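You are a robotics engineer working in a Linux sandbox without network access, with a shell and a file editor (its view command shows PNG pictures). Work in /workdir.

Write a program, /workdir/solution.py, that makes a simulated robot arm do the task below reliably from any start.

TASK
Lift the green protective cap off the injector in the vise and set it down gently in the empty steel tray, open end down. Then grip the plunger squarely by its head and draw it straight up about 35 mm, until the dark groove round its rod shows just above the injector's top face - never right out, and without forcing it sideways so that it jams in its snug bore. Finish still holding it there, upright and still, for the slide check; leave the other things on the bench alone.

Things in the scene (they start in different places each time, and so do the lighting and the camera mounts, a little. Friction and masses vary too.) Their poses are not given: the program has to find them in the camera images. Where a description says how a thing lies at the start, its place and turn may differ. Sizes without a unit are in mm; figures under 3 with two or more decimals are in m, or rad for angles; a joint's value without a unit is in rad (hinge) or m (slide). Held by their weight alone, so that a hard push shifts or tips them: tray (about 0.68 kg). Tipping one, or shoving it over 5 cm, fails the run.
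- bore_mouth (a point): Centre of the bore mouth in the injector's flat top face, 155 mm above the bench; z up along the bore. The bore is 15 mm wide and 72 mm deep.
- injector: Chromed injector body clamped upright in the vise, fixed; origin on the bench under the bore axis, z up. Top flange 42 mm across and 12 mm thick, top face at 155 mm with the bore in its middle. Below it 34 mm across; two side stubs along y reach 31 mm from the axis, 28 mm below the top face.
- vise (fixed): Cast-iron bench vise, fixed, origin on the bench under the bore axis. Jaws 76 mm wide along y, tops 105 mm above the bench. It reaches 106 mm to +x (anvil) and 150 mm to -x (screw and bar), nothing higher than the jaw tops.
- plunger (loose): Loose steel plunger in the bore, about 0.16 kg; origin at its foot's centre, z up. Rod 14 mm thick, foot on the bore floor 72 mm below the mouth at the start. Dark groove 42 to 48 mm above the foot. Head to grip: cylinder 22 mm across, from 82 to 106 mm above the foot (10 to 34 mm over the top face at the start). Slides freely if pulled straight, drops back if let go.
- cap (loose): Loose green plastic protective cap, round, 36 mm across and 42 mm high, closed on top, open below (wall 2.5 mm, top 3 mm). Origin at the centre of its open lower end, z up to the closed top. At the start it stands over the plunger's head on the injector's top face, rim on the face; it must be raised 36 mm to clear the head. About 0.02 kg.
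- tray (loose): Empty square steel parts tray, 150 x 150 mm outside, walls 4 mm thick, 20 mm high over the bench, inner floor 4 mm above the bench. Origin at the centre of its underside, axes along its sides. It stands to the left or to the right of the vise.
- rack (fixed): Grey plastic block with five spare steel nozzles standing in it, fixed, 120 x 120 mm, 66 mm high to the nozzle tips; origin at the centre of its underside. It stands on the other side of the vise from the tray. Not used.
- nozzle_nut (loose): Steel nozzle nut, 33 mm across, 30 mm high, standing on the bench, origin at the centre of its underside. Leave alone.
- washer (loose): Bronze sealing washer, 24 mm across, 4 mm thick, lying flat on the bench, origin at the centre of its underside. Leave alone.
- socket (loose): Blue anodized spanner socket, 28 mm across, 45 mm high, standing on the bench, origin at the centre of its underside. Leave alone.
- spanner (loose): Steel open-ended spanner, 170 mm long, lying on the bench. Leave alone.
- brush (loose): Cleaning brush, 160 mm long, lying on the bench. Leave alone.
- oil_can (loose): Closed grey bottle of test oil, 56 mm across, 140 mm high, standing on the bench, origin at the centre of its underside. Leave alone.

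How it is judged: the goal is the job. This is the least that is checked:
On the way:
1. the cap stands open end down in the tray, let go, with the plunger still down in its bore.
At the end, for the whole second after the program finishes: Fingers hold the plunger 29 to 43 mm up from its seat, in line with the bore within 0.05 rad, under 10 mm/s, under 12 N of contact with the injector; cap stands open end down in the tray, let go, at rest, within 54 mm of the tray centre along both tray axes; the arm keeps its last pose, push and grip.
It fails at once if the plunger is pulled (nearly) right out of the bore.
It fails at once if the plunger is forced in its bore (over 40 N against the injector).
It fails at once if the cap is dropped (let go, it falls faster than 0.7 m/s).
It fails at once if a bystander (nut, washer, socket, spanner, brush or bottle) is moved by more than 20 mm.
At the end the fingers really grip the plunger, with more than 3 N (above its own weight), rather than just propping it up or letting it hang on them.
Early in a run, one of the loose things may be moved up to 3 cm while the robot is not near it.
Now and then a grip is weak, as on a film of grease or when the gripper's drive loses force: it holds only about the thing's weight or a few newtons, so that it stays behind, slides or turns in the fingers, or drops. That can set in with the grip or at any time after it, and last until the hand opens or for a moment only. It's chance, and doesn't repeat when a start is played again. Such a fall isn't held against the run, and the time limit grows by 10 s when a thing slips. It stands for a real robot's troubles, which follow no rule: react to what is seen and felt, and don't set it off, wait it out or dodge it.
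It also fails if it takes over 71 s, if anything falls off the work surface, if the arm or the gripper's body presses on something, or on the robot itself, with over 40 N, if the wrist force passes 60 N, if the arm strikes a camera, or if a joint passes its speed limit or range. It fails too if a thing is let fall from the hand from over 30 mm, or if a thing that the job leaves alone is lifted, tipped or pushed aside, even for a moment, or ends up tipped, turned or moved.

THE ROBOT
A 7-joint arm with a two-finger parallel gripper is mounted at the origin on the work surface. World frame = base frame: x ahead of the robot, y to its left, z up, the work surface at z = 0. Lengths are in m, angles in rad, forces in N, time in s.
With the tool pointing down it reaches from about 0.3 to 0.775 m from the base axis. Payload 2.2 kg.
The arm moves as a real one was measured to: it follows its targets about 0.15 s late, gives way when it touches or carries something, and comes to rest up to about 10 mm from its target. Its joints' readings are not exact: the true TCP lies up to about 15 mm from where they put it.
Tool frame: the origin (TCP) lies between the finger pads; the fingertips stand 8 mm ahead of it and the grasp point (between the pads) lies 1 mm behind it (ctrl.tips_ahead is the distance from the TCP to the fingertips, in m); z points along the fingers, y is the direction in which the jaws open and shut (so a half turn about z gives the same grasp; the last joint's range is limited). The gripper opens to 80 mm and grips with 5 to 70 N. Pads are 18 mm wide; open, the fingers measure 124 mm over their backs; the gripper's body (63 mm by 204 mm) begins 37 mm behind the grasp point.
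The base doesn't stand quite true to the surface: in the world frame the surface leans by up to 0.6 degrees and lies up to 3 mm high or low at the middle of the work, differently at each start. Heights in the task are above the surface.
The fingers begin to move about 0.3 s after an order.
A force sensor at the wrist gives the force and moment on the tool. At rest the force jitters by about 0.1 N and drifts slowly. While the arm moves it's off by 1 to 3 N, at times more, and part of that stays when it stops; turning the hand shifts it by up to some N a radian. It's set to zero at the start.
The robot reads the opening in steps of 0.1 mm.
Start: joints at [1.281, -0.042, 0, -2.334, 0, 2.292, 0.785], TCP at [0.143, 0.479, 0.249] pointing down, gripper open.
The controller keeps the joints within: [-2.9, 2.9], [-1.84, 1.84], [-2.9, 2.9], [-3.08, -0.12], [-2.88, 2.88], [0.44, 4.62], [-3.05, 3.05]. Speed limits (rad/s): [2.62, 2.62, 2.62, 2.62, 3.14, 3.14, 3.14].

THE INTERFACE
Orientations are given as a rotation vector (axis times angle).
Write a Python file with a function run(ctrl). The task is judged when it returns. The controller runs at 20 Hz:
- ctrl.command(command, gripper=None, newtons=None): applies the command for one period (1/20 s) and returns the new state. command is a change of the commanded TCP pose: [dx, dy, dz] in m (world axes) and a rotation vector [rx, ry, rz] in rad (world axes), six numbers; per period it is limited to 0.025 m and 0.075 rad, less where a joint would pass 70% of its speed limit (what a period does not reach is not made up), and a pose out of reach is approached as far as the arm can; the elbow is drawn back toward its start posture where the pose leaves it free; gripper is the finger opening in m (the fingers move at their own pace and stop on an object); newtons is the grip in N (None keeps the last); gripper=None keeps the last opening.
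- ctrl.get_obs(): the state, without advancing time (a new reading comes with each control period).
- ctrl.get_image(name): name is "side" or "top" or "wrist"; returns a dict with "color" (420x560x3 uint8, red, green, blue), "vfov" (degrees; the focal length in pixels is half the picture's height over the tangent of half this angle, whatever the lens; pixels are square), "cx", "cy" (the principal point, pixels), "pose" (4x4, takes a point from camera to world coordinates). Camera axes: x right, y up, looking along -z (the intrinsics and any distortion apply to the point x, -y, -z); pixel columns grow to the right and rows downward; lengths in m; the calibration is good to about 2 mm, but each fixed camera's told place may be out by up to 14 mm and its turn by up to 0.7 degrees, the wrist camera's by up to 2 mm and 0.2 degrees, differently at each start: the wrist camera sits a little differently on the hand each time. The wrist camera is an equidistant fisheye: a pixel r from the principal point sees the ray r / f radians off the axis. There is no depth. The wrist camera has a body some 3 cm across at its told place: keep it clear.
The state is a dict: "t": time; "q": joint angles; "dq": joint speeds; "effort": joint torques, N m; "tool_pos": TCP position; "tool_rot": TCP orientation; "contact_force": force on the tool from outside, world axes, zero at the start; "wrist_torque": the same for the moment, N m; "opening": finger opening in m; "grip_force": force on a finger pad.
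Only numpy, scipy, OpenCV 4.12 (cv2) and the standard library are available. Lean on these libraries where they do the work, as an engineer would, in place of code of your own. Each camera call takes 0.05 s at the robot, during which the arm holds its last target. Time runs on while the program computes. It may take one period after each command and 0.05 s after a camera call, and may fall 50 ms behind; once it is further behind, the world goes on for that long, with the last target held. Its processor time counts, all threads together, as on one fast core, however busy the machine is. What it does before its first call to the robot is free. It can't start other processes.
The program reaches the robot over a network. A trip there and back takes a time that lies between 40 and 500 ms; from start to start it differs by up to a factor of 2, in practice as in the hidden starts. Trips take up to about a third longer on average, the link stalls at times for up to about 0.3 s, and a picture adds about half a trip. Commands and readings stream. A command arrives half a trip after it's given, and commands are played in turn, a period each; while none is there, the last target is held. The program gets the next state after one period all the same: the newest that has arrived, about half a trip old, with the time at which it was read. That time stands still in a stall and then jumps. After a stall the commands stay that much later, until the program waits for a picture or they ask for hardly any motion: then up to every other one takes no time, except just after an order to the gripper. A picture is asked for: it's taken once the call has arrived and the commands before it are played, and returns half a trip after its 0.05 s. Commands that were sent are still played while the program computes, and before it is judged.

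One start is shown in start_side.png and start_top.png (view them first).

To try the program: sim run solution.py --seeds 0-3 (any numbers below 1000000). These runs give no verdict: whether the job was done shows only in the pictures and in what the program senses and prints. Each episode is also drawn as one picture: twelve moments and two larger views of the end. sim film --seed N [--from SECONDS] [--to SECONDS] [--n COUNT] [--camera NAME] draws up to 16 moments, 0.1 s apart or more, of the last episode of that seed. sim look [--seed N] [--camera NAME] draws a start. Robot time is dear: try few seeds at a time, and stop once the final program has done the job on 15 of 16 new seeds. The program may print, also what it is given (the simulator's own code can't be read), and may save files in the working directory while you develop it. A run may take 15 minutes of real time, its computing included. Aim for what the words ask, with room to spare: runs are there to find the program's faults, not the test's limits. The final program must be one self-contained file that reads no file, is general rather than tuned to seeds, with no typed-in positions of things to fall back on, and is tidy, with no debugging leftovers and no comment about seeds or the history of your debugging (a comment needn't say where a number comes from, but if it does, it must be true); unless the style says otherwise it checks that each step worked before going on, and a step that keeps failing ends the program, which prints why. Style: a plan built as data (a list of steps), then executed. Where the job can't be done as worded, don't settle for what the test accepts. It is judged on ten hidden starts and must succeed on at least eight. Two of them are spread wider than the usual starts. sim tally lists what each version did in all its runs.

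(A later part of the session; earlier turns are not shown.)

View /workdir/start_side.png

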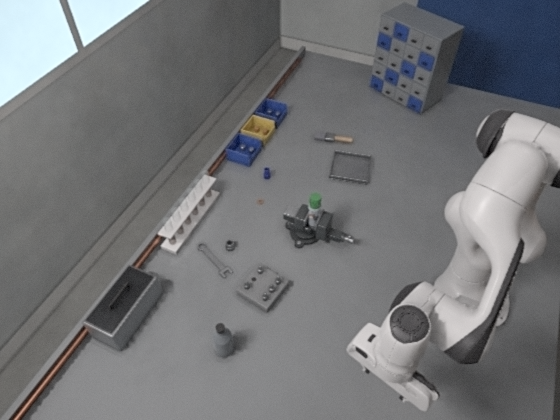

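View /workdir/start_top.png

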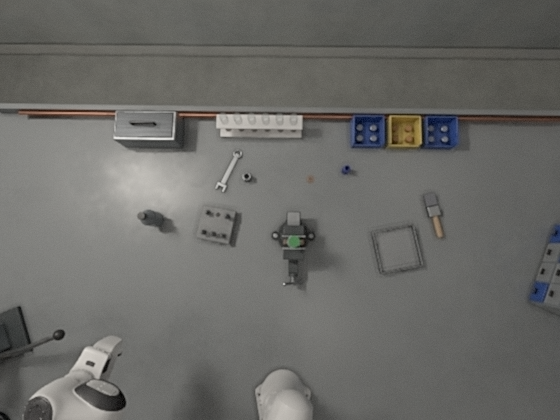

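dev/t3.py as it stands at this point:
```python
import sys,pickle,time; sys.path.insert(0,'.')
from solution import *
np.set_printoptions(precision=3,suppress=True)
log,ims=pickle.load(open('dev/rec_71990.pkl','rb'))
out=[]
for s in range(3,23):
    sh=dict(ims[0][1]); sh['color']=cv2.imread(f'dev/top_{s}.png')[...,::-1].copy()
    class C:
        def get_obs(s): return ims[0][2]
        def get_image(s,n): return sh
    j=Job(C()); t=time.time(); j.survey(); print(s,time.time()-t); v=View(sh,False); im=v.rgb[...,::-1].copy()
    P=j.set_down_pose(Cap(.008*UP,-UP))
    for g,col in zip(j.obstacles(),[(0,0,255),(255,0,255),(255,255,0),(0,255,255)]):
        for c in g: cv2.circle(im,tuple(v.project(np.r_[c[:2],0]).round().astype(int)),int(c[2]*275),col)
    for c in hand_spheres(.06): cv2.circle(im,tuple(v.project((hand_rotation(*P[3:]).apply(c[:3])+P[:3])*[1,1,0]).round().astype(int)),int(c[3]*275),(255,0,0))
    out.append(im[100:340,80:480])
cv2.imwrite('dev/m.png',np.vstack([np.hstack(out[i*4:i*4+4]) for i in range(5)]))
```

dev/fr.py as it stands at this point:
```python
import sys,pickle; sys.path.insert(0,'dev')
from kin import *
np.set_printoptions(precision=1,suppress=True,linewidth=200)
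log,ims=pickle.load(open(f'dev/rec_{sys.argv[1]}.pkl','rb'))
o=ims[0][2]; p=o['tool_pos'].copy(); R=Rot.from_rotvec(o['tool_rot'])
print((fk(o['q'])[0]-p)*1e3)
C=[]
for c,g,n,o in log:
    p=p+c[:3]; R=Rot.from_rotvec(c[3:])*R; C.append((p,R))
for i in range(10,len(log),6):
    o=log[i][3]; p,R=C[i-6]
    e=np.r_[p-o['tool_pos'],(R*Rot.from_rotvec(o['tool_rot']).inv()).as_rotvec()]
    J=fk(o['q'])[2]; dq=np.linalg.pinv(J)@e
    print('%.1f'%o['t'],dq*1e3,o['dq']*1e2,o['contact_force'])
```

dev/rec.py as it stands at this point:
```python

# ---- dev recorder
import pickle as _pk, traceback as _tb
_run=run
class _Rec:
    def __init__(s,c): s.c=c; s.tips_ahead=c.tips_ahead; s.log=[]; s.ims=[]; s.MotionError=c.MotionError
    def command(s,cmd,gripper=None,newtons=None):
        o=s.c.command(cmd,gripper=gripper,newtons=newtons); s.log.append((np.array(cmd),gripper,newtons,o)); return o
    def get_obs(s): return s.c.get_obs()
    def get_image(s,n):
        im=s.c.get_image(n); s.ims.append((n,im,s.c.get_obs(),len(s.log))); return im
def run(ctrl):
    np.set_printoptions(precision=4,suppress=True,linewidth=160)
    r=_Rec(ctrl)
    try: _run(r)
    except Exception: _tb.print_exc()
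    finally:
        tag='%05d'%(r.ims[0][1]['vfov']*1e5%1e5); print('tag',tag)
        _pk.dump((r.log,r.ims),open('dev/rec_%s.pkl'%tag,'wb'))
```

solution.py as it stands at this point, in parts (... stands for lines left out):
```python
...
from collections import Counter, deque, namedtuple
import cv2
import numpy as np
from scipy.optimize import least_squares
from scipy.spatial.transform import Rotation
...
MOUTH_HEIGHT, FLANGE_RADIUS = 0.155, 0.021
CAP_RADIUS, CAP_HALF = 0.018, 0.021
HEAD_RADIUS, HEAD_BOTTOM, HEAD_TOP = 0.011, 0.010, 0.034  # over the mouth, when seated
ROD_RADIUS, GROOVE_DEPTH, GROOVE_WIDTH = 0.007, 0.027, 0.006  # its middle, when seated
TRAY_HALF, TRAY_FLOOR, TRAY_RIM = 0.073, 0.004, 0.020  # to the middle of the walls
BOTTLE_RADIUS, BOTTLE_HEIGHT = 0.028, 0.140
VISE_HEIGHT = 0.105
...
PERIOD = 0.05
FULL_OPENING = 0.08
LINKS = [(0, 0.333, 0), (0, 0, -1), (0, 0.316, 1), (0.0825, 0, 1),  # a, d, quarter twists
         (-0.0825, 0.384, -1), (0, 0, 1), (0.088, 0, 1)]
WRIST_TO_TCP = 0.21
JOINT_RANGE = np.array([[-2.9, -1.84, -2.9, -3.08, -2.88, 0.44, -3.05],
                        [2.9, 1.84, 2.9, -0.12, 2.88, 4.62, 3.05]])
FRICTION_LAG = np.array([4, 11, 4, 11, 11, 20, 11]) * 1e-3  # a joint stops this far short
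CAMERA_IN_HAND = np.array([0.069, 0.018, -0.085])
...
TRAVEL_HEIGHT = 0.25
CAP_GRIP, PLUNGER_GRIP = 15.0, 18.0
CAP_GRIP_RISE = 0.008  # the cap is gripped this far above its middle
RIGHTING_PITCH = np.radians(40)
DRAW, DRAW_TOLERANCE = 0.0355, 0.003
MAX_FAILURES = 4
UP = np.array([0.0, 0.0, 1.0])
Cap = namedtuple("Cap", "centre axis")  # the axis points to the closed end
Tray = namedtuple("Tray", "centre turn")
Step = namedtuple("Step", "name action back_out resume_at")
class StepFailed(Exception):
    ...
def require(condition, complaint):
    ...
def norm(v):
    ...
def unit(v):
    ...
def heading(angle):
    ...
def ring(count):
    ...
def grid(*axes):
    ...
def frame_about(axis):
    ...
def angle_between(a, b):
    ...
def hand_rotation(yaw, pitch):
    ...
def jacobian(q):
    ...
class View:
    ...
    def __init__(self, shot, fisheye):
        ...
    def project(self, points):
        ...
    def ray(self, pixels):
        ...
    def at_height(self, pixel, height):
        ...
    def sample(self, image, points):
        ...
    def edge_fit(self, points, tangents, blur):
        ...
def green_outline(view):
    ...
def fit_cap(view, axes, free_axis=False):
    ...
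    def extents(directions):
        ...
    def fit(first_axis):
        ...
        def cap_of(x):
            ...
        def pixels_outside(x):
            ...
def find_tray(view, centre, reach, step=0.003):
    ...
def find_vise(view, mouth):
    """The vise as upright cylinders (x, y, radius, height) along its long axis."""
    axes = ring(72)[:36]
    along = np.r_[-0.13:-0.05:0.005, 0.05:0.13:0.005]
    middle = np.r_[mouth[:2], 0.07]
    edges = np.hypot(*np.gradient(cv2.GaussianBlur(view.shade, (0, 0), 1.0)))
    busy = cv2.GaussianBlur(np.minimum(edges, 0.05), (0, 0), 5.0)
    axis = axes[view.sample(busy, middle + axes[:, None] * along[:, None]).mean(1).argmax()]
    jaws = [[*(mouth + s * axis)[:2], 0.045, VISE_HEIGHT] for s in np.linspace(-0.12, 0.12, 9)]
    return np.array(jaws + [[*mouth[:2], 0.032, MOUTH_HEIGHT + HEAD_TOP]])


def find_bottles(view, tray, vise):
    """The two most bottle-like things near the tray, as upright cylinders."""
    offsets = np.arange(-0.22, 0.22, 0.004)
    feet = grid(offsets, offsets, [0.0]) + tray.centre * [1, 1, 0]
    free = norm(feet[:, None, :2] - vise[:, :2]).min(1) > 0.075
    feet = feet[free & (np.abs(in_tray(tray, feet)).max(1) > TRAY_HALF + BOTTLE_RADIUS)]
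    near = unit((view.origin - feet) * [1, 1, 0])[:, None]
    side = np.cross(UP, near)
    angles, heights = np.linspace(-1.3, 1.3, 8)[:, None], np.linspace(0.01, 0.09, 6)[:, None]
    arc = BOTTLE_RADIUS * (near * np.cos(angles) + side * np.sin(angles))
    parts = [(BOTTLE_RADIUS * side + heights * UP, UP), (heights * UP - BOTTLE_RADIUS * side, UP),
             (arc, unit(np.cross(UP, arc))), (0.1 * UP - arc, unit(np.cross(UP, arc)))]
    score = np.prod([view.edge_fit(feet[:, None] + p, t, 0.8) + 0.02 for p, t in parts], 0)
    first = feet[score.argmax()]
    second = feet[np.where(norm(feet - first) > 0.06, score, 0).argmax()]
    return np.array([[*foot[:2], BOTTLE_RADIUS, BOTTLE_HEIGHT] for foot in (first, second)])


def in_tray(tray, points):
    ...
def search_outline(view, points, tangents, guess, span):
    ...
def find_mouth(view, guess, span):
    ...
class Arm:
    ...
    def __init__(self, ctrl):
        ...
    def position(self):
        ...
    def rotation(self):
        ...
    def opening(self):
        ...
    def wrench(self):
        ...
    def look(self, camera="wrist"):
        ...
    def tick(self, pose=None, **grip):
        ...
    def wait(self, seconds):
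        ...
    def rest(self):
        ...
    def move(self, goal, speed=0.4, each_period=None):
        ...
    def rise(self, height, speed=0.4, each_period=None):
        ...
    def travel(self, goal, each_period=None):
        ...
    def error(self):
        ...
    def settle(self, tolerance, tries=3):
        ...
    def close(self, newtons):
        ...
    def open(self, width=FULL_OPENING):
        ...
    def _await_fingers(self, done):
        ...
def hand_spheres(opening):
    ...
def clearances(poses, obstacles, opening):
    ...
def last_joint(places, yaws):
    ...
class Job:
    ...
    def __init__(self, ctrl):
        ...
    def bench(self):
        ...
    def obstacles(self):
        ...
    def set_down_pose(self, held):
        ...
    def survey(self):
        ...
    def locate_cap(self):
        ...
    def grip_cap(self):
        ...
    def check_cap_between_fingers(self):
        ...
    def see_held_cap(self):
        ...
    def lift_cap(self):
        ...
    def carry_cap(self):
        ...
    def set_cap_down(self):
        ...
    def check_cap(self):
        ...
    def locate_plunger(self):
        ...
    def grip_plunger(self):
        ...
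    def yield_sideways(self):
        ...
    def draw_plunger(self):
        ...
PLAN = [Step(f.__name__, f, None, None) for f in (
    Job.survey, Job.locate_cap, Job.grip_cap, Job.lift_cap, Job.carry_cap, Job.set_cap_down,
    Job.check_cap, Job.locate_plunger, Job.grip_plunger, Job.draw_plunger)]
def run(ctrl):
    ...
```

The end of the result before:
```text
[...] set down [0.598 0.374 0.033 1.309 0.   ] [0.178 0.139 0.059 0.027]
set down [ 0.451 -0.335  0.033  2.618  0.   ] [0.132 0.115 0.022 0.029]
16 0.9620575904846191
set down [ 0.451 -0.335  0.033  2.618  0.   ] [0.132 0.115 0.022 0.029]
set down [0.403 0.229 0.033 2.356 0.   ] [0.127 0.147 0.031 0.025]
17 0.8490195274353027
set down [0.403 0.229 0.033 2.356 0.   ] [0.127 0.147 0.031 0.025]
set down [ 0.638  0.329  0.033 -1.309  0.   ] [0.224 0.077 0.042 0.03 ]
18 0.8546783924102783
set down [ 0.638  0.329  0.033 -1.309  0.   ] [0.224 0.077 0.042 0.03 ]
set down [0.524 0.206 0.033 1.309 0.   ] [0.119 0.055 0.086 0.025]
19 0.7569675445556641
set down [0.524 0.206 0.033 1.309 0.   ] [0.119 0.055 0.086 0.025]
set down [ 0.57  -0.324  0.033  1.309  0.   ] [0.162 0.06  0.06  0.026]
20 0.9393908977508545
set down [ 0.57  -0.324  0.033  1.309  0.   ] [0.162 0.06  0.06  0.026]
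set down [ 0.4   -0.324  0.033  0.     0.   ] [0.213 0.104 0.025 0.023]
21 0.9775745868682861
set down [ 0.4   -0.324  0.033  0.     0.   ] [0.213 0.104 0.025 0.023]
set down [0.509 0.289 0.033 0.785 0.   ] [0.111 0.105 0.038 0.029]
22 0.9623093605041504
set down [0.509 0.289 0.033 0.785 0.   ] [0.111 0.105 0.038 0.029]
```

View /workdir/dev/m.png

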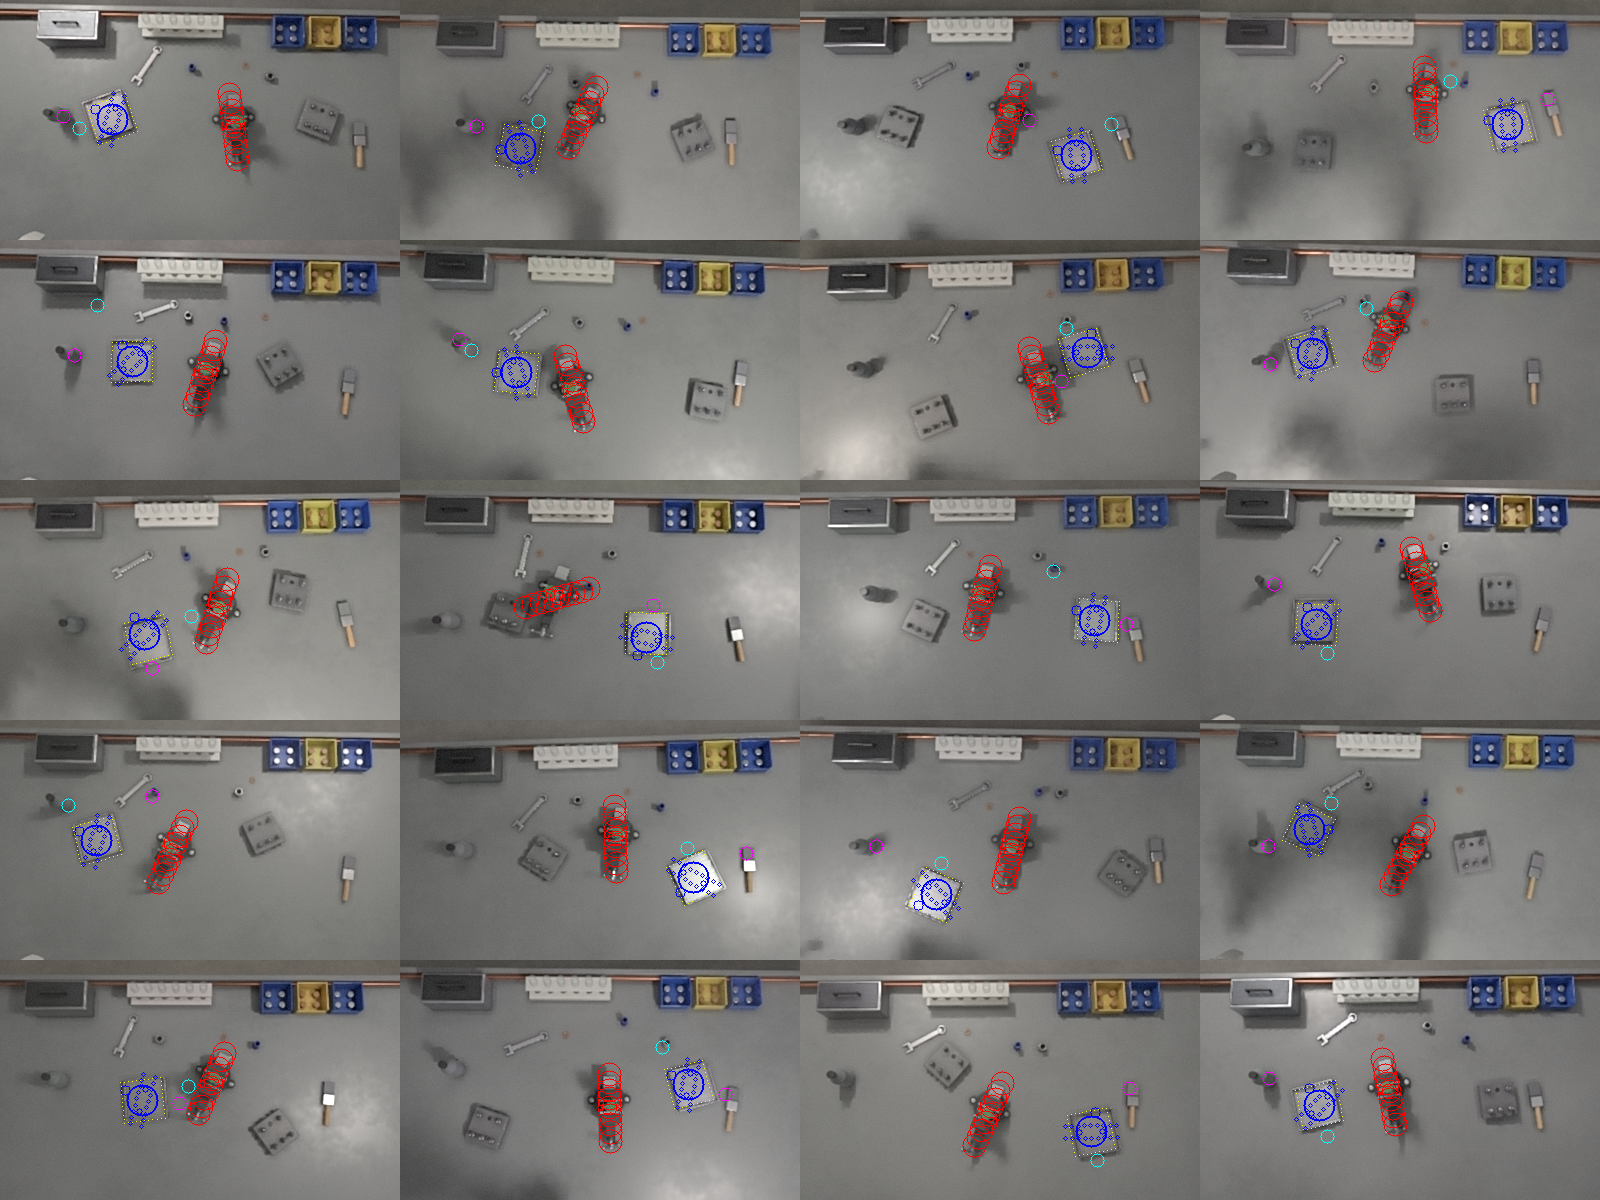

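```bash
cd /workdir && python3 - <<'E'
s=open('solution.py').read()
a=s.index('    axes = ring(72)[:36]'); b=s.index('    return np.array(jaws')
s=s[:a]+'''    ways = ring(72)
    strips = np.r_[mouth[:2], 0.08] + ways[:, None] * np.arange(0.03, 0.13, 0.004)[:, None]
    shade = view.sample(cv2.GaussianBlur(view.shade, (0, 0), 2.0), strips).mean(1)
    screw = ways[shade.argmin()]
    jaws = [[*(mouth + s * screw)[:2], 0.045, VISE_HEIGHT] for s in np.linspace(-0.12, 0.12, 9)]
'''+s[b:]
s=s.replace('along its long axis."""','along its dark slide and screw."""')
s=s.replace("> TRAY_HALF + BOTTLE_RADIUS)]","> TRAY_HALF + BOTTLE_RADIUS + 0.008)]")
s=s.replace("    return np.array([[*foot","    print('bs',score.max()**.25,np.where(norm(feet - first) > 0.06, score, 0).max()**.25)\n    return np.array([[*foot")
open('solution.py','w').write(s)
E
python3 dev/t3.py | grep -E "^bs" | paste - - - -; cat solution.py dev/rec.py > dev/r.py; sim run dev/r.py --seeds 9-10
```

View /workdir/dev/m.png

```text
bs 0.2168362898939585 0.1026320573177126	bs 0.1542212199516513 0.09903745359998549	bs 0.12406813536997871 0.12110904976876628	bs 0.12764349574650052 0.12248722444254397
bs 0.14608826398638952 0.1239353799572091	bs 0.1630450529874347 0.14261190390603626	bs 0.11642267931316339 0.11234209084871391	bs 0.16372893403067482 0.1280026372543893
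bs 0.1197411850039308 0.11413393628418897	bs 0.15876526033207844 0.07439012151375116	bs 0.11983766750139688 0.10208134373764381	bs 0.13365795611933481 0.09712361073569456
bs 0.13702847032822013 0.13412829404484158	bs 0.12864027183628282 0.11129063969865119	bs 0.14165829045871273 0.10405772059675576	bs 0.17494603483082088 0.11340109349408753
bs 0.1078031274056548 0.10191776666016783	bs 0.1307462751187286 0.10595589368007834	bs 0.10899756431049482 0.08400815357784326	bs 0.18735725822488775 0.11414447325137715
seed 9: ran (27.28 s, 0.4 s of it while the program computed)
  peaks (forces smoothed over 0.04 s; joint_speed as a share of its limit): {'wrist_N': 6.2, 'joint_speed': 0.45}
  printed:
    Traceback (most recent call last):
      File "/workdir/dev/r.py", line 638, in run
        try: _run(r)
             ~~~~^^^
      File "/workdir/dev/r.py", line 623, in run
        step.action(job)
        ~~~~~~~~~~~^^^^^
      File "/workdir/dev/r.py", line 575, in locate_plunger
        arm.settle(0.002, tries=1)
        ~~~~~~~~~~^^^^^^^^^^^^^^^^
      File "/workdir/dev/r.py", line 394, in settle
        require(norm(self.error()[:3]) < 0.008, "the arm does not reach its pose")
        ~~~~~~~^^^^^^^^^^^^^^^^^^^^^^^^^^^^^^^^^^^^^^^^^^^^^^^^^^^^^^^^^^^^^^^^^^^
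      File "/workdir/dev/r.py", line 56, in require
        raise StepFailed(complaint)
    program.StepFailed: the arm does not reach its pose
    0.0 survey
    bs 0.13433534888966378 0.12255655429546033
    [ 0.5402 -0.1336  0.155 ] Tray(centre=array([ 0.6376, -0.3042,  0.014 ]), turn=np.float64(0.2617993877991494)) [[ 0.6529 -0.0926  0.045   0.105 ]
     [ 0.4274 -0.1747  0.045   0.105 ]] [[ 0.5336 -0.2162  0.028   0.14  ]
     [ 0.5856 -0.4882  0.028   0.14  ]]
    set down [ 0.6376 -0.3042  0.033  -1.0472  0.    ] [0.101  0.0582 0.0821 0.0236]
    0.2 locate_cap
    cap Cap(centre=array([ 0.5255, -0.1429,  0.173 ]), axis=array([0., 0., 1.])) [ 0.0026  0.0024  0.0043  0.0047 -0.0025  0.0089]
    cap Cap(centre=array([ 0.5266, -0.1404,  0.1755]), axis=array([0., 0., 1.])) [ 0.0046  0.0019  0.0112  0.0017 -0.0247  0.0138]
    6.0 grip_cap
    at cap [-0.0033  0.005  -0.0047  0.0024  0.0136 -0.0022]
    10.5 lift_cap
    11.5 carry_cap
    held Cap(centre=array([-0.0058,  0.0006,  0.0125]), axis=array([ 0.0089, -0.01  , -0.9999])) [-0.0084 -0.0001  0.0177] [ 0.1057 -0.0271 -0.994 ]
    tray Tray(centre=array([ 0.6241, -0.311 ,  0.0135]), turn=np.float64(0.2617993877991494)) Tray(centre=array([ 0.6473, -0.3142,  0.0135]), turn=np.float64(0.20943951023931956))
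    13.6 set_cap_down
    set down [ 0.6507 -0.319   0.037  -1.0472  0.    ] [0.1191 0.0842 0.0734 0.0249]
    held Cap(centre=array([-0.0058,  0.0006,  0.0125]), axis=array([ 0.0089, -0.01  , -0.9999])) [-0.0179 -0.0029  0.0353] [ 0.0615  0.0733 -0.9954]
    touch 0.001937860204388596 2.2822722388245045
    19.1 check_cap
    placed Cap(centre=array([ 0.6432, -0.3013, -0.0073]), axis=array([0.0754, 0.0299, 0.9967])) [-0.0013  0.0135]
    20.7 locate_plunger
    mouth [ 0.5266 -0.1404  0.1545] [ 0.5262 -0.1434  0.1567] 0.223733848921399
    tag 71990
seed 10: ran (10.31 s, 0.33 s of it while the program computed)
  peaks (forces smoothed over 0.04 s; joint_speed as a share of its limit): {'wrist_N': 1.81, 'joint_speed': 0.3}
  printed:
    Traceback (most recent call last):
      File "/workdir/dev/r.py", line 638, in run
        try: _run(r)
             ~~~~^^^
      File "/workdir/dev/r.py", line 623, in run
        step.action(job)
        ~~~~~~~~~~~^^^^^
      File "/workdir/dev/r.py", line 512, in grip_cap
        arm.settle(0.002)
        ~~~~~~~~~~^^^^^^^
      File "/workdir/dev/r.py", line 394, in settle
        require(norm(self.error()[:3]) < 0.008, "the arm does not reach its pose")
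        ~~~~~~~^^^^^^^^^^^^^^^^^^^^^^^^^^^^^^^^^^^^^^^^^^^^^^^^^^^^^^^^^^^^^^^^^^^
      File "/workdir/dev/r.py", line 56, in require
        raise StepFailed(complaint)
    program.StepFailed: the arm does not reach its pose
    0.0 survey
    bs 0.18356958566833614 0.1385799298900711
    [0.6923 0.0388 0.155 ] Tray(centre=array([0.5945, 0.3203, 0.014 ]), turn=np.float64(0.3141592653589793)) [[ 0.594   0.1076  0.045   0.105 ]
     [ 0.7906 -0.0301  0.045   0.105 ]] [[0.5505 0.4723 0.028  0.14  ]
     [0.7745 0.1243 0.028  0.14  ]]
    set down [0.5945 0.3203 0.033  1.309  0.    ] [0.126  0.0719 0.1413 0.0286]
    0.2 locate_cap
    cap Cap(centre=array([0.6919, 0.0304, 0.1781]), axis=array([0., 0., 1.])) [ 0.0007  0.0004  0.0062 -0.0156 -0.0008  0.001 ]
    cap Cap(centre=array([0.692 , 0.0319, 0.1804]), axis=array([0., 0., 1.])) [ 0.0022 -0.0021  0.0149 -0.0169 -0.0175 -0.0083]
    5.8 grip_cap
    tag 71990
seed 9 drawn, picture: /workdir/pics/film_4_9.png
seed 10 drawn, picture: /workdir/pics/film_4_10.png
2 run
```

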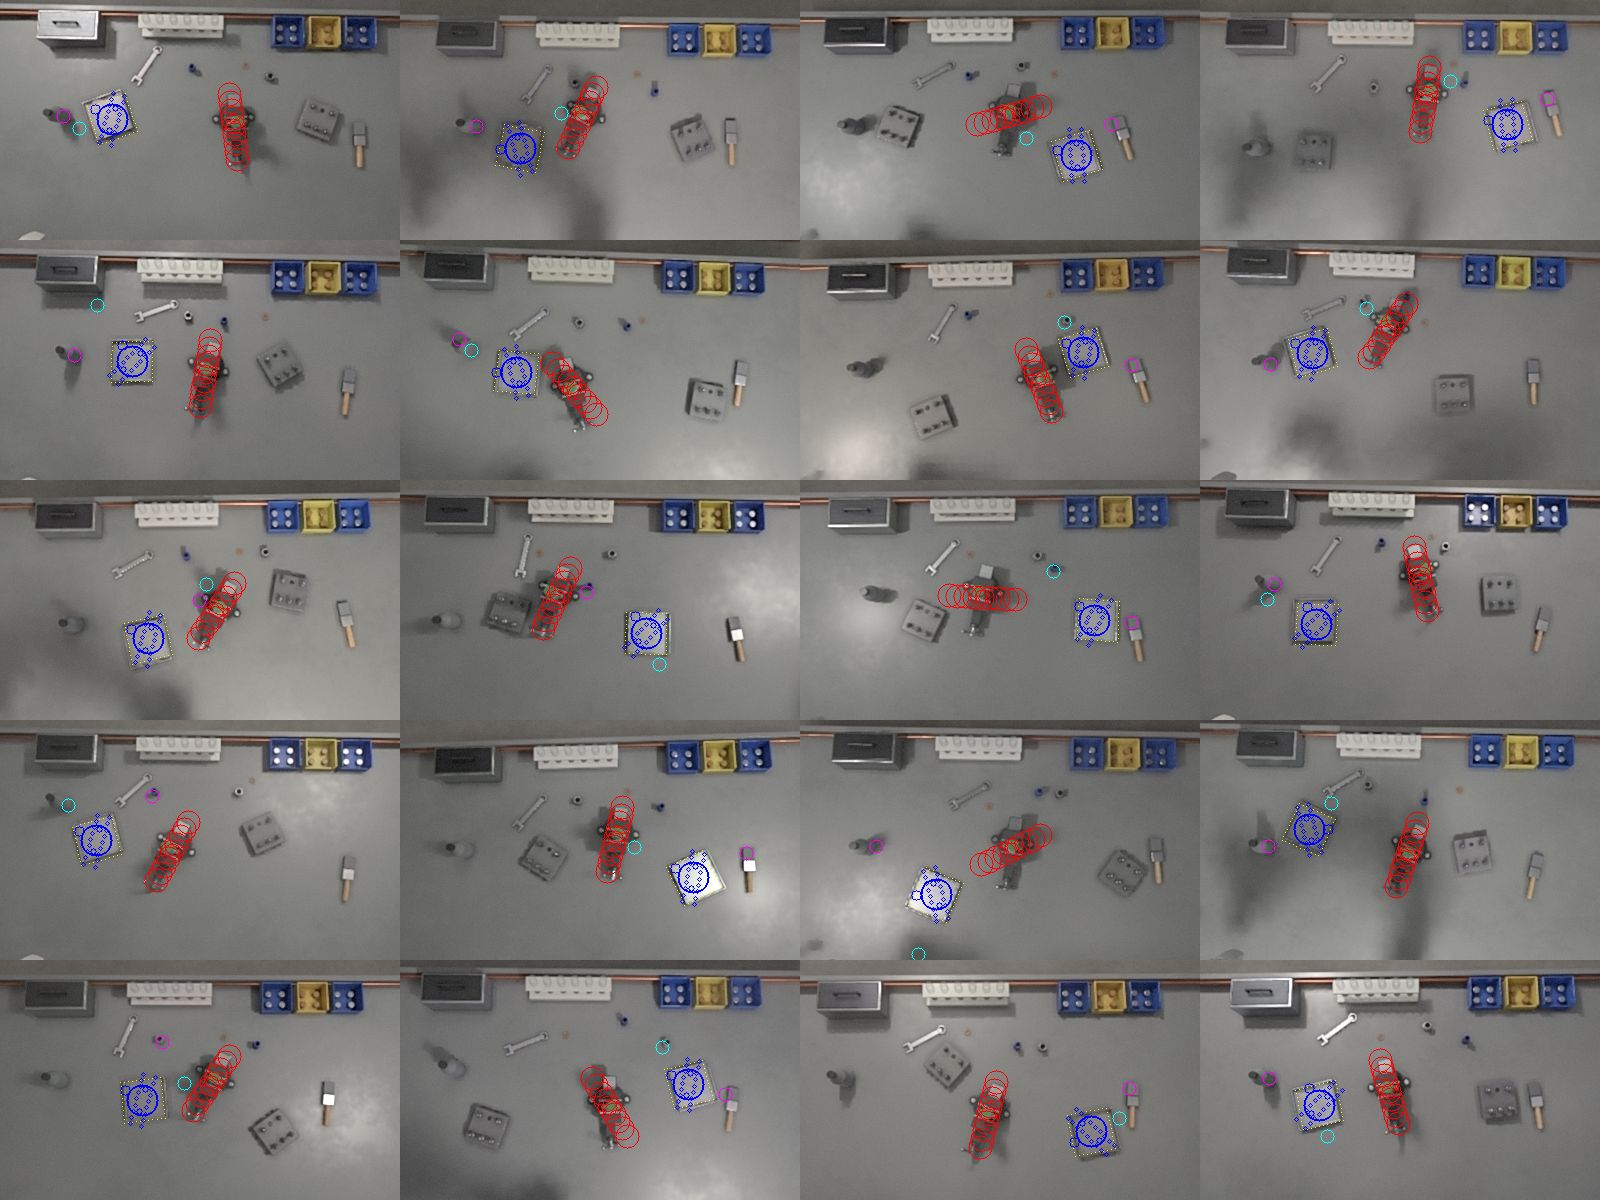

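```bash
cd /workdir && sed -i "s/r.ims\[0\]\[1\]\['vfov'\]\*1e5%1e5/r.ims[0][1]['pose'][0][3]*1e7%1e5/" dev/rec.py && python3 dev/plot.py 71990 3 11; python3 dev/fr.py 71990
```

View /workdir/dev/p.png

```text
[0.  0.  0.8]
1.0 [ -4.  -31.2  -2.3 -32.1  -9.7  24.1  25. ] [-7.4 -5.4 -6.  -8.4 -0.1 -0.   6.9] [0.7 0.4 0.5]
1.3 [ -7.3 -50.2  -0.2 -50.4 -16.1  33.7  45.3] [-20.4 -30.2 -13.9 -31.9  -1.5  -0.   23.3] [ 0.6  0.5 -1. ]
1.6 [-16.  -55.9   2.9 -54.4 -18.9  36.3  61.6] [-33.5 -36.3 -17.  -36.1  -8.7  -0.2  33.1] [-0.  -1.  -0.7]
1.9 [-27.7 -56.4   4.9 -48.2 -20.3  26.   69.1] [-53.9 -33.2 -22.3 -29.3 -14.3   0.   33.2] [0.6 0.3 0.8]
2.2 [-46.1 -41.5   2.5 -23.7 -27.1 -19.8  77.1] [-66.4 -14.7 -22.  -13.2 -19.   -6.6  32.1] [ 0.5  0.1 -0.4]
2.5 [-31.7   1.    5.6  12.  -14.6 -17.9  68.2] [-62.4   0.2 -22.5   9.6  -6.6   0.2  28.1] [-0.6 -0.3  1.3]
2.8 [-20.4  71.1  -3.7  50.3  -0.1 -11.8  66. ] [-48.2  44.9 -18.8  37.2   0.    0.   30.7] [ 0.2 -0.5  2.3]
3.1 [ -6.9  60.2 -12.8  51.2  38.8   5.2  45.7] [-35.   49.4 -11.6  51.8  27.2   0.4  25. ] [-2.2 -2.5  0.6]
3.4 [ -8.4  60.6 -10.5  66.3  38.4 -47.9  44.9] [-31.   44.5  -2.6  41.6  17.4  -6.8  25.5] [-1.3 -0.4  2.5]
3.7 [ -5.1  37.8  -2.8  52.1  34.8 -47.4  24.9] [-16.9  26.9   0.2  32.9  12.8 -10.3  16.3] [-0.9 -1.4 -0.6]
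4.0 [ -3.3  16.4   0.2  28.3  25.9 -35.2   9. ] [-13.7   6.6  13.4   7.5   1.3  -3.7   7.5] [-0.4 -0.6 -0.3]
4.6 [ -3.1   9.3  -0.9  21.3  15.  -30.    3.9] [-5.9 -0.   5.9 -0.  -0.1 -0.1  0.1] [-0.8  0.   0. ]
4.9 [ -4.    9.   -0.5   9.1  15.2 -14.6  -9.1] [-6.   2.9  5.5 -8.2 -0.2 -0.7 -0.1] [0.6 0.4 1.6]
5.2 [ -7.9   7.    0.9 -17.5  23.9  50.1 -34.3] [-13.8  12.5   7.3 -19.   -0.   29.   -6.6] [-1.4 -0.3 -0.3]
5.5 [ -6.5  -5.1   2.6  -6.5  22.9  24.7 -29.4] [-7.4 -0.   8.7 -0.2  0.   2.6 -0.1] [-1.1 -0.1 -0.2]
6.1 [ -5.   -8.2   1.   -8.3  13.6  22.2 -22.7] [-1.4 -0.1  1.6  0.1 -0.1  0.1 -0. ] [-0.7 -0.4 -0.1]
6.4 [ -5.2   2.9   2.  -10.   17.   34.4 -24.1] [-2.5  0.8  8.5 -5.8 -0.   7.4  0. ] [-0.3  0.1  0.3]
6.7 [ -8.2  19.9   4.6  -1.3  27.1  43.5 -27.5] [-7.3 18.8  7.9 -4.2 -0.  21.9  0. ] [-0.2 -0.4 -0.6]
7.0 [ -8.2  -1.3   4.1  -2.   22.9  21.  -24.2] [-5.5  0.   5.  -0.1  0.1  1.2  0. ] [-0.7 -0.4 -0.1]
7.3 [ -6.9  -2.5   3.2  -2.9  18.4  20.5 -20.9] [-4.5 -0.1  4.7 -0.  -0.   0.1 -0.1] [-0.8 -0.5 -0.2]
7.6 [ -9.5 -16.6   4.6  -4.   26.   13.3 -30.7] [-6.8 -6.9  4.6 13.3 -0.1  0.4 -0. ] [-1.2  0.3  0.1]
7.9 [ -7.8  -9.9   3.9 -10.2  21.5  13.  -27.7] [-3.7  0.   4.1  0.1 -0.1 -0.1  0.1] [-0.5 -0.2 -0.2]
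8.2 [ -7.2 -11.8   3.3 -15.6  17.8   0.5 -27. ] [-3.8 -0.1  3.7 -6.5 -0.2 -0.   0.1] [ 0.9 -0.5  0.1]
8.5 [ -7.4 -12.7   2.6  -1.2  14.7 -19.7 -28.1] [-2.9 -0.1  3.   0.  -0.  -0.2 -0.1] [-0.8 -0.5  0.3]
8.8 [ -6.8 -13.2   2.2  -1.3  12.8 -19.9 -26.3] [-2.7 -0.   2.8  0.1  0.  -0.1 -0. ] [-0.7 -0.3 -0.2]
9.1 [ -3.  -12.1  -2.8   4.4 -12.3 -23.5 -19.1] [-3.7 -2.5 -0.1  6.5 -3.7 -0.1 -2.4] [-1.2 -0.8 -0.2]
9.4 [ -2.7 -10.7  -2.5   1.4 -10.2 -23.6 -15.5] [-1.6 -0.1  2.   0.  -0.9  0.1  0. ] [-0.9 -0.2 -0. ]
9.7 [ -2.3 -11.   -2.4   1.2 -10.  -23.7 -14. ] [-2.2  0.1  2.1 -0.1 -0.6  0.   0.1] [-0.7 -0.3  0.1]
10.0 [ -2.2 -11.   -2.6   1.2 -10.2 -23.6 -12.8] [-1.8 -0.1  1.9  0.1 -0.5  0.1  0. ] [-0.7 -0.3 -0.2]
10.3 [ -2.  -11.1  -2.6   1.2 -10.4 -23.6 -11.8] [-1.5 -0.1  1.7 -0.1 -0.4 -0.1  0. ] [-0.6 -0.2  0.3]
10.6 [ -1.9 -11.2  -2.7   1.2 -10.6 -23.6 -10.9] [-1.4  0.   1.5 -0.  -0.4  0.   0.1] [-0.8 -0.1  0.9]
10.9 [ -0.8 -12.   -3.4   4.1 -12.6 -27.6  -5.2] [-0.9  0.   0.9  0.3 -0.9 -0.2 -0.1] [-0.7 -0.4 -0.2]
11.2 [  4.  -30.9  -4.5   5.2 -16.4 -49.6  23.1] [ -0.1 -13.8   2.3   5.5  -3.1 -24.1   6.8] [-2.5 -2.9 -1.6]
11.5 [  1.7 -18.6  -3.4   7.5 -17.5 -41.4  18.7] [  0.1 -14.6   1.5   6.9  -0.  -19.6   1.4] [-1.  -1.5  0.7]
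11.8 [  0.6  -9.7  -3.2   5.6 -18.8 -29.5  18. ] [-1.6 -3.1  0.2  0.4  0.2 -6.3  0. ] [-0.4  0.4  0.9]
12.1 [-17.1  61.9 -10.   88.7   8.  -53.1 -44.8] [-21.6  28.4  -4.   40.9  -0.1  -3.5 -20.5] [-1.9  2.6 -2.8]
12.4 [-21.8  90.6   1.4 132.8  24.4 -82.2 -51.3] [-21.6  56.2  -3.5  78.    0.1 -26.1 -24.7] [-1.1 -0.5  0.2]
12.7 [-29.4  93.3   8.3 150.6  31.2 -93.1 -50.5] [-20.1  53.1  -0.1  82.7   3.7 -32.4 -20.1] [ 0.3 -1.  -0.9]
13.0 [-12.9  15.9  10.7  37.4  21.2 -40.3 -25.1] [ 0.   3.4  2.8  7.  -0.  -6.5 -0.1] [-0.6 -0.2 -0.8]
13.8 [-12.6  14.    8.3  30.   17.9 -31.3 -23.8] [-0.3  0.1  0.3  0.1 -0.  -0.1  0.1] [-1.  -0.5 -0.6]
14.1 [-11.6  17.4   7.9  34.4  18.4 -33.2 -18.7] [ 0.2  2.4  5.8  6.2 -0.2 -2.2 -0.1] [-1.4 -0.6 -0.1]
14.4 [ -8.   54.6   3.7  89.7  15.7 -58.4   4.4] [  0.   27.7   2.   41.8  -0.  -14.6   1.2] [ 0.4  0.1 -0.1]
14.7 [-10.5  21.5   6.4  15.3  15.4  26.8 -10.6] [-2.9 26.6  0.  -3.6 -0.1 25.7  0. ] [-1.3  0.4  0.2]
15.0 [-12.5  18.3  11.    9.9  14.9  38.3 -18.7] [-1.  43.5  2.5 -7.8 -0.1 50.  -0. ] [ 1.   1.5 -0.2]
15.3 [-15.   25.4  13.   25.9  14.5  26.2 -18.5] [-1.  23.9  1.1 -0.1 -0.  26.  -0. ] [-0.3 -0.4 -1.5]
15.6 [-14.   11.4  12.2  20.8  12.8  10.2 -16.7] [-0.6 -0.   0.7  5.5 -0.1  0.  -0.1] [-1.  -0.3  0.2]
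16.3 [-12.   10.1  10.1  14.   10.3  11.2 -15. ] [-0.2 -0.   0.2  0.   0.  -0.1 -0. ] [-0.8 -0.3 -0.4]
16.6 [-12.   13.3  10.   25.6  10.2  11.6 -14.9] [-0.1 -0.   0.5 10.4  0.   0.4  0.1] [-0.2 -1.  -0.6]
16.9 [-11.3  19.    9.4  21.4   9.3  16.9 -14.4] [-0.6  2.4  0.5  0.1  0.   0.1  0. ] [-0.5 -0.5 -0.2]
17.1 [-11.   21.4   9.   24.2   8.6  18.8 -14.2] [-0.2  2.2  0.5 -0.   0.   2.1  0.1] [-0.7 -0.7 -0.4]
17.4 [-10.6  23.2   8.5  27.3   8.   17.4 -13.8] [-0.2  1.4  0.4  0.1  0.1  1.3 -0.1] [-0.8 -0.5  0.1]
17.8 [-10.3  24.7   8.1  29.5   7.4  16.8 -13.5] [-0.3  2.9  0.4  0.9 -0.   1.9 -0. ] [-0.7 -0.5 -0.1]
18.1 [-10.   27.5   7.7  29.4   6.9  18.7 -13.2] [-0.2  0.4  0.2  0.6 -0.   0.  -0. ] [-1.1 -0.2  2.5]
18.4 [ -9.7  34.9   7.5  31.6   6.5  23.6 -13. ] [-0.2  0.3  0.2  0.4  0.  -0.   0.1] [-2.   0.2  6.2]
18.7 [ -8.7   8.9   6.2   7.8   4.9 -17.9 -12.2] [-0.1 -0.1 -0.   0.1 -0.1 -0.1 -0.1] [-0.4 -0.3  4.2]
18.9 [ -8.6   8.4   6.2  13.    4.8 -17.3 -12.2] [-0.1  1.3 -0.1 -4.3  0.1 -0.1  0. ] [-0.7  0.9 -0. ]
19.3 [ -8.5   7.3   5.9  15.3   4.7 -17.3 -12.1] [-0.1 -0.2  0.1  0.1 -0.   0.2 -0. ] [-0.8 -0.4  0.1]
19.6 [ -1.3 -23.1  -1.   -2.8  -4.2 -37.9  -7.5] [  0.  -12.1  -0.1   3.1  -2.6  -8.2   0.1] [-1.2 -1.4 -1.7]
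19.9 [  1.9 -22.1  -5.  -22.   -6.6 -23.   -0.2] [ -0.  -22.6  -0.1  -2.3   0.1 -23.2   0.1] [-0.3  1.3  2. ]
20.2 [ 2.  -7.4 -5.1 -5.1 -6.3 -9.4  1.1] [ 0.1  0.1  0.  -3.1 -0.4  0.1  0.1] [-0.4 -0.2 -0.7]
20.8 [ 1.8 -7.8 -5.  -4.7 -6.  -9.1  1.3] [-0.1 -0.  -0.  -0.  -0.   0.1  0.1] [-0.7 -0.2 -0.2]
21.1 [  2.2 -20.9  -5.5  -7.5  -6.  -26.    2.9] [ 0.  -9.1  0.1  0.   0.1 -1.1  0. ] [-0.6 -0.4 -0.5]
21.4 [  3.6 -67.8  -7.5  -8.6  -7.1 -82.8   8.8] [  0.  -37.5   0.1   6.8   0.1 -40.5   0.1] [-1.4 -0.9 -0.7]
21.7 [  3.1 -25.   -7.4  33.7  -9.5 -77.6   9.5] [  0.1 -31.5  -0.1  10.7  -0.2 -43.3   0.2] [-1.3 -1.1  0.9]
22.0 [ 13.1 -32.7  -2.1 -71.5  -8.6  34.5  18.2] [-0.1  0.5  3.1 -8.1  0.1 -0.3 -0.2] [-0.8 -1.4  3.2]
22.3 [  27.2 -176.7   -3.1 -270.   -18.6  127.4   42.3] [ 17.6 -61.7   6.6 -92.1  -2.4  24.7  23.3] [-1.3 -0.4 -0.9]
22.6 [  18.8 -138.4    2.  -209.   -18.4  120.1   44. ] [  19.6  -76.4   10.2 -112.3   -2.4   33.3   30.3] [-0.4  0.9  0.7]
22.9 [  3.1 -50.4  -1.5 -70.9 -16.2  63.1  22.7] [  8.  -36.7   3.2 -50.   -0.   19.8  12.2] [-2.5  1.9 -1.7]
23.2 [ -0.2   0.6  -3.7  -4.5 -16.2  29.9  14.4] [-0.   4.6 -1.1 -5.3 -0.  10.6  0. ] [-1.8 -0.6 -1.2]
24.0 [  0.7  -2.8  -2.7  -4.3 -15.7  21.9  13.5] [ 0.  -0.   0.1 -0.  -0.1  0.  -0.1] [-0.7 -0.3 -0. ]
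24.3 [ -1.   -1.3  -4.1  -5.5 -15.6  24.6  10.8] [ 0.  -0.  -2.3 -0.  -0.  -0.1  0.1] [-0.4  0.1 -0.1]
24.6 [ -1.3  18.9  -2.4  -3.7 -15.1  44.8 -12.2] [ 0.1 19.8 -0.4 -8.3 -0.7 26.   0.1] [-1.8  0.3 -1.1]
24.9 [ -1.5  -3.2  -2.8  -2.5 -14.7  20.  -12.4] [-0.2 -0.1 -0.   0.2 -0.1  1.4 -0. ] [-1.2 -0.4 -0.2]
25.2 [ -1.5  -4.4  -2.6  -3.9 -14.3  19.6 -13. ] [-0.1 -0.  -0.1 -0.1  0.1  0.1  0.1] [-1.  -0.2 -0.1]
25.5 [  1.6 -16.6   0.1  -5.6 -16.2  13.2 -12.8] [ 6.9 -7.9  0.1 11.6 -0.  -0.   0.1] [ 0.  -0.3  0.2]
```

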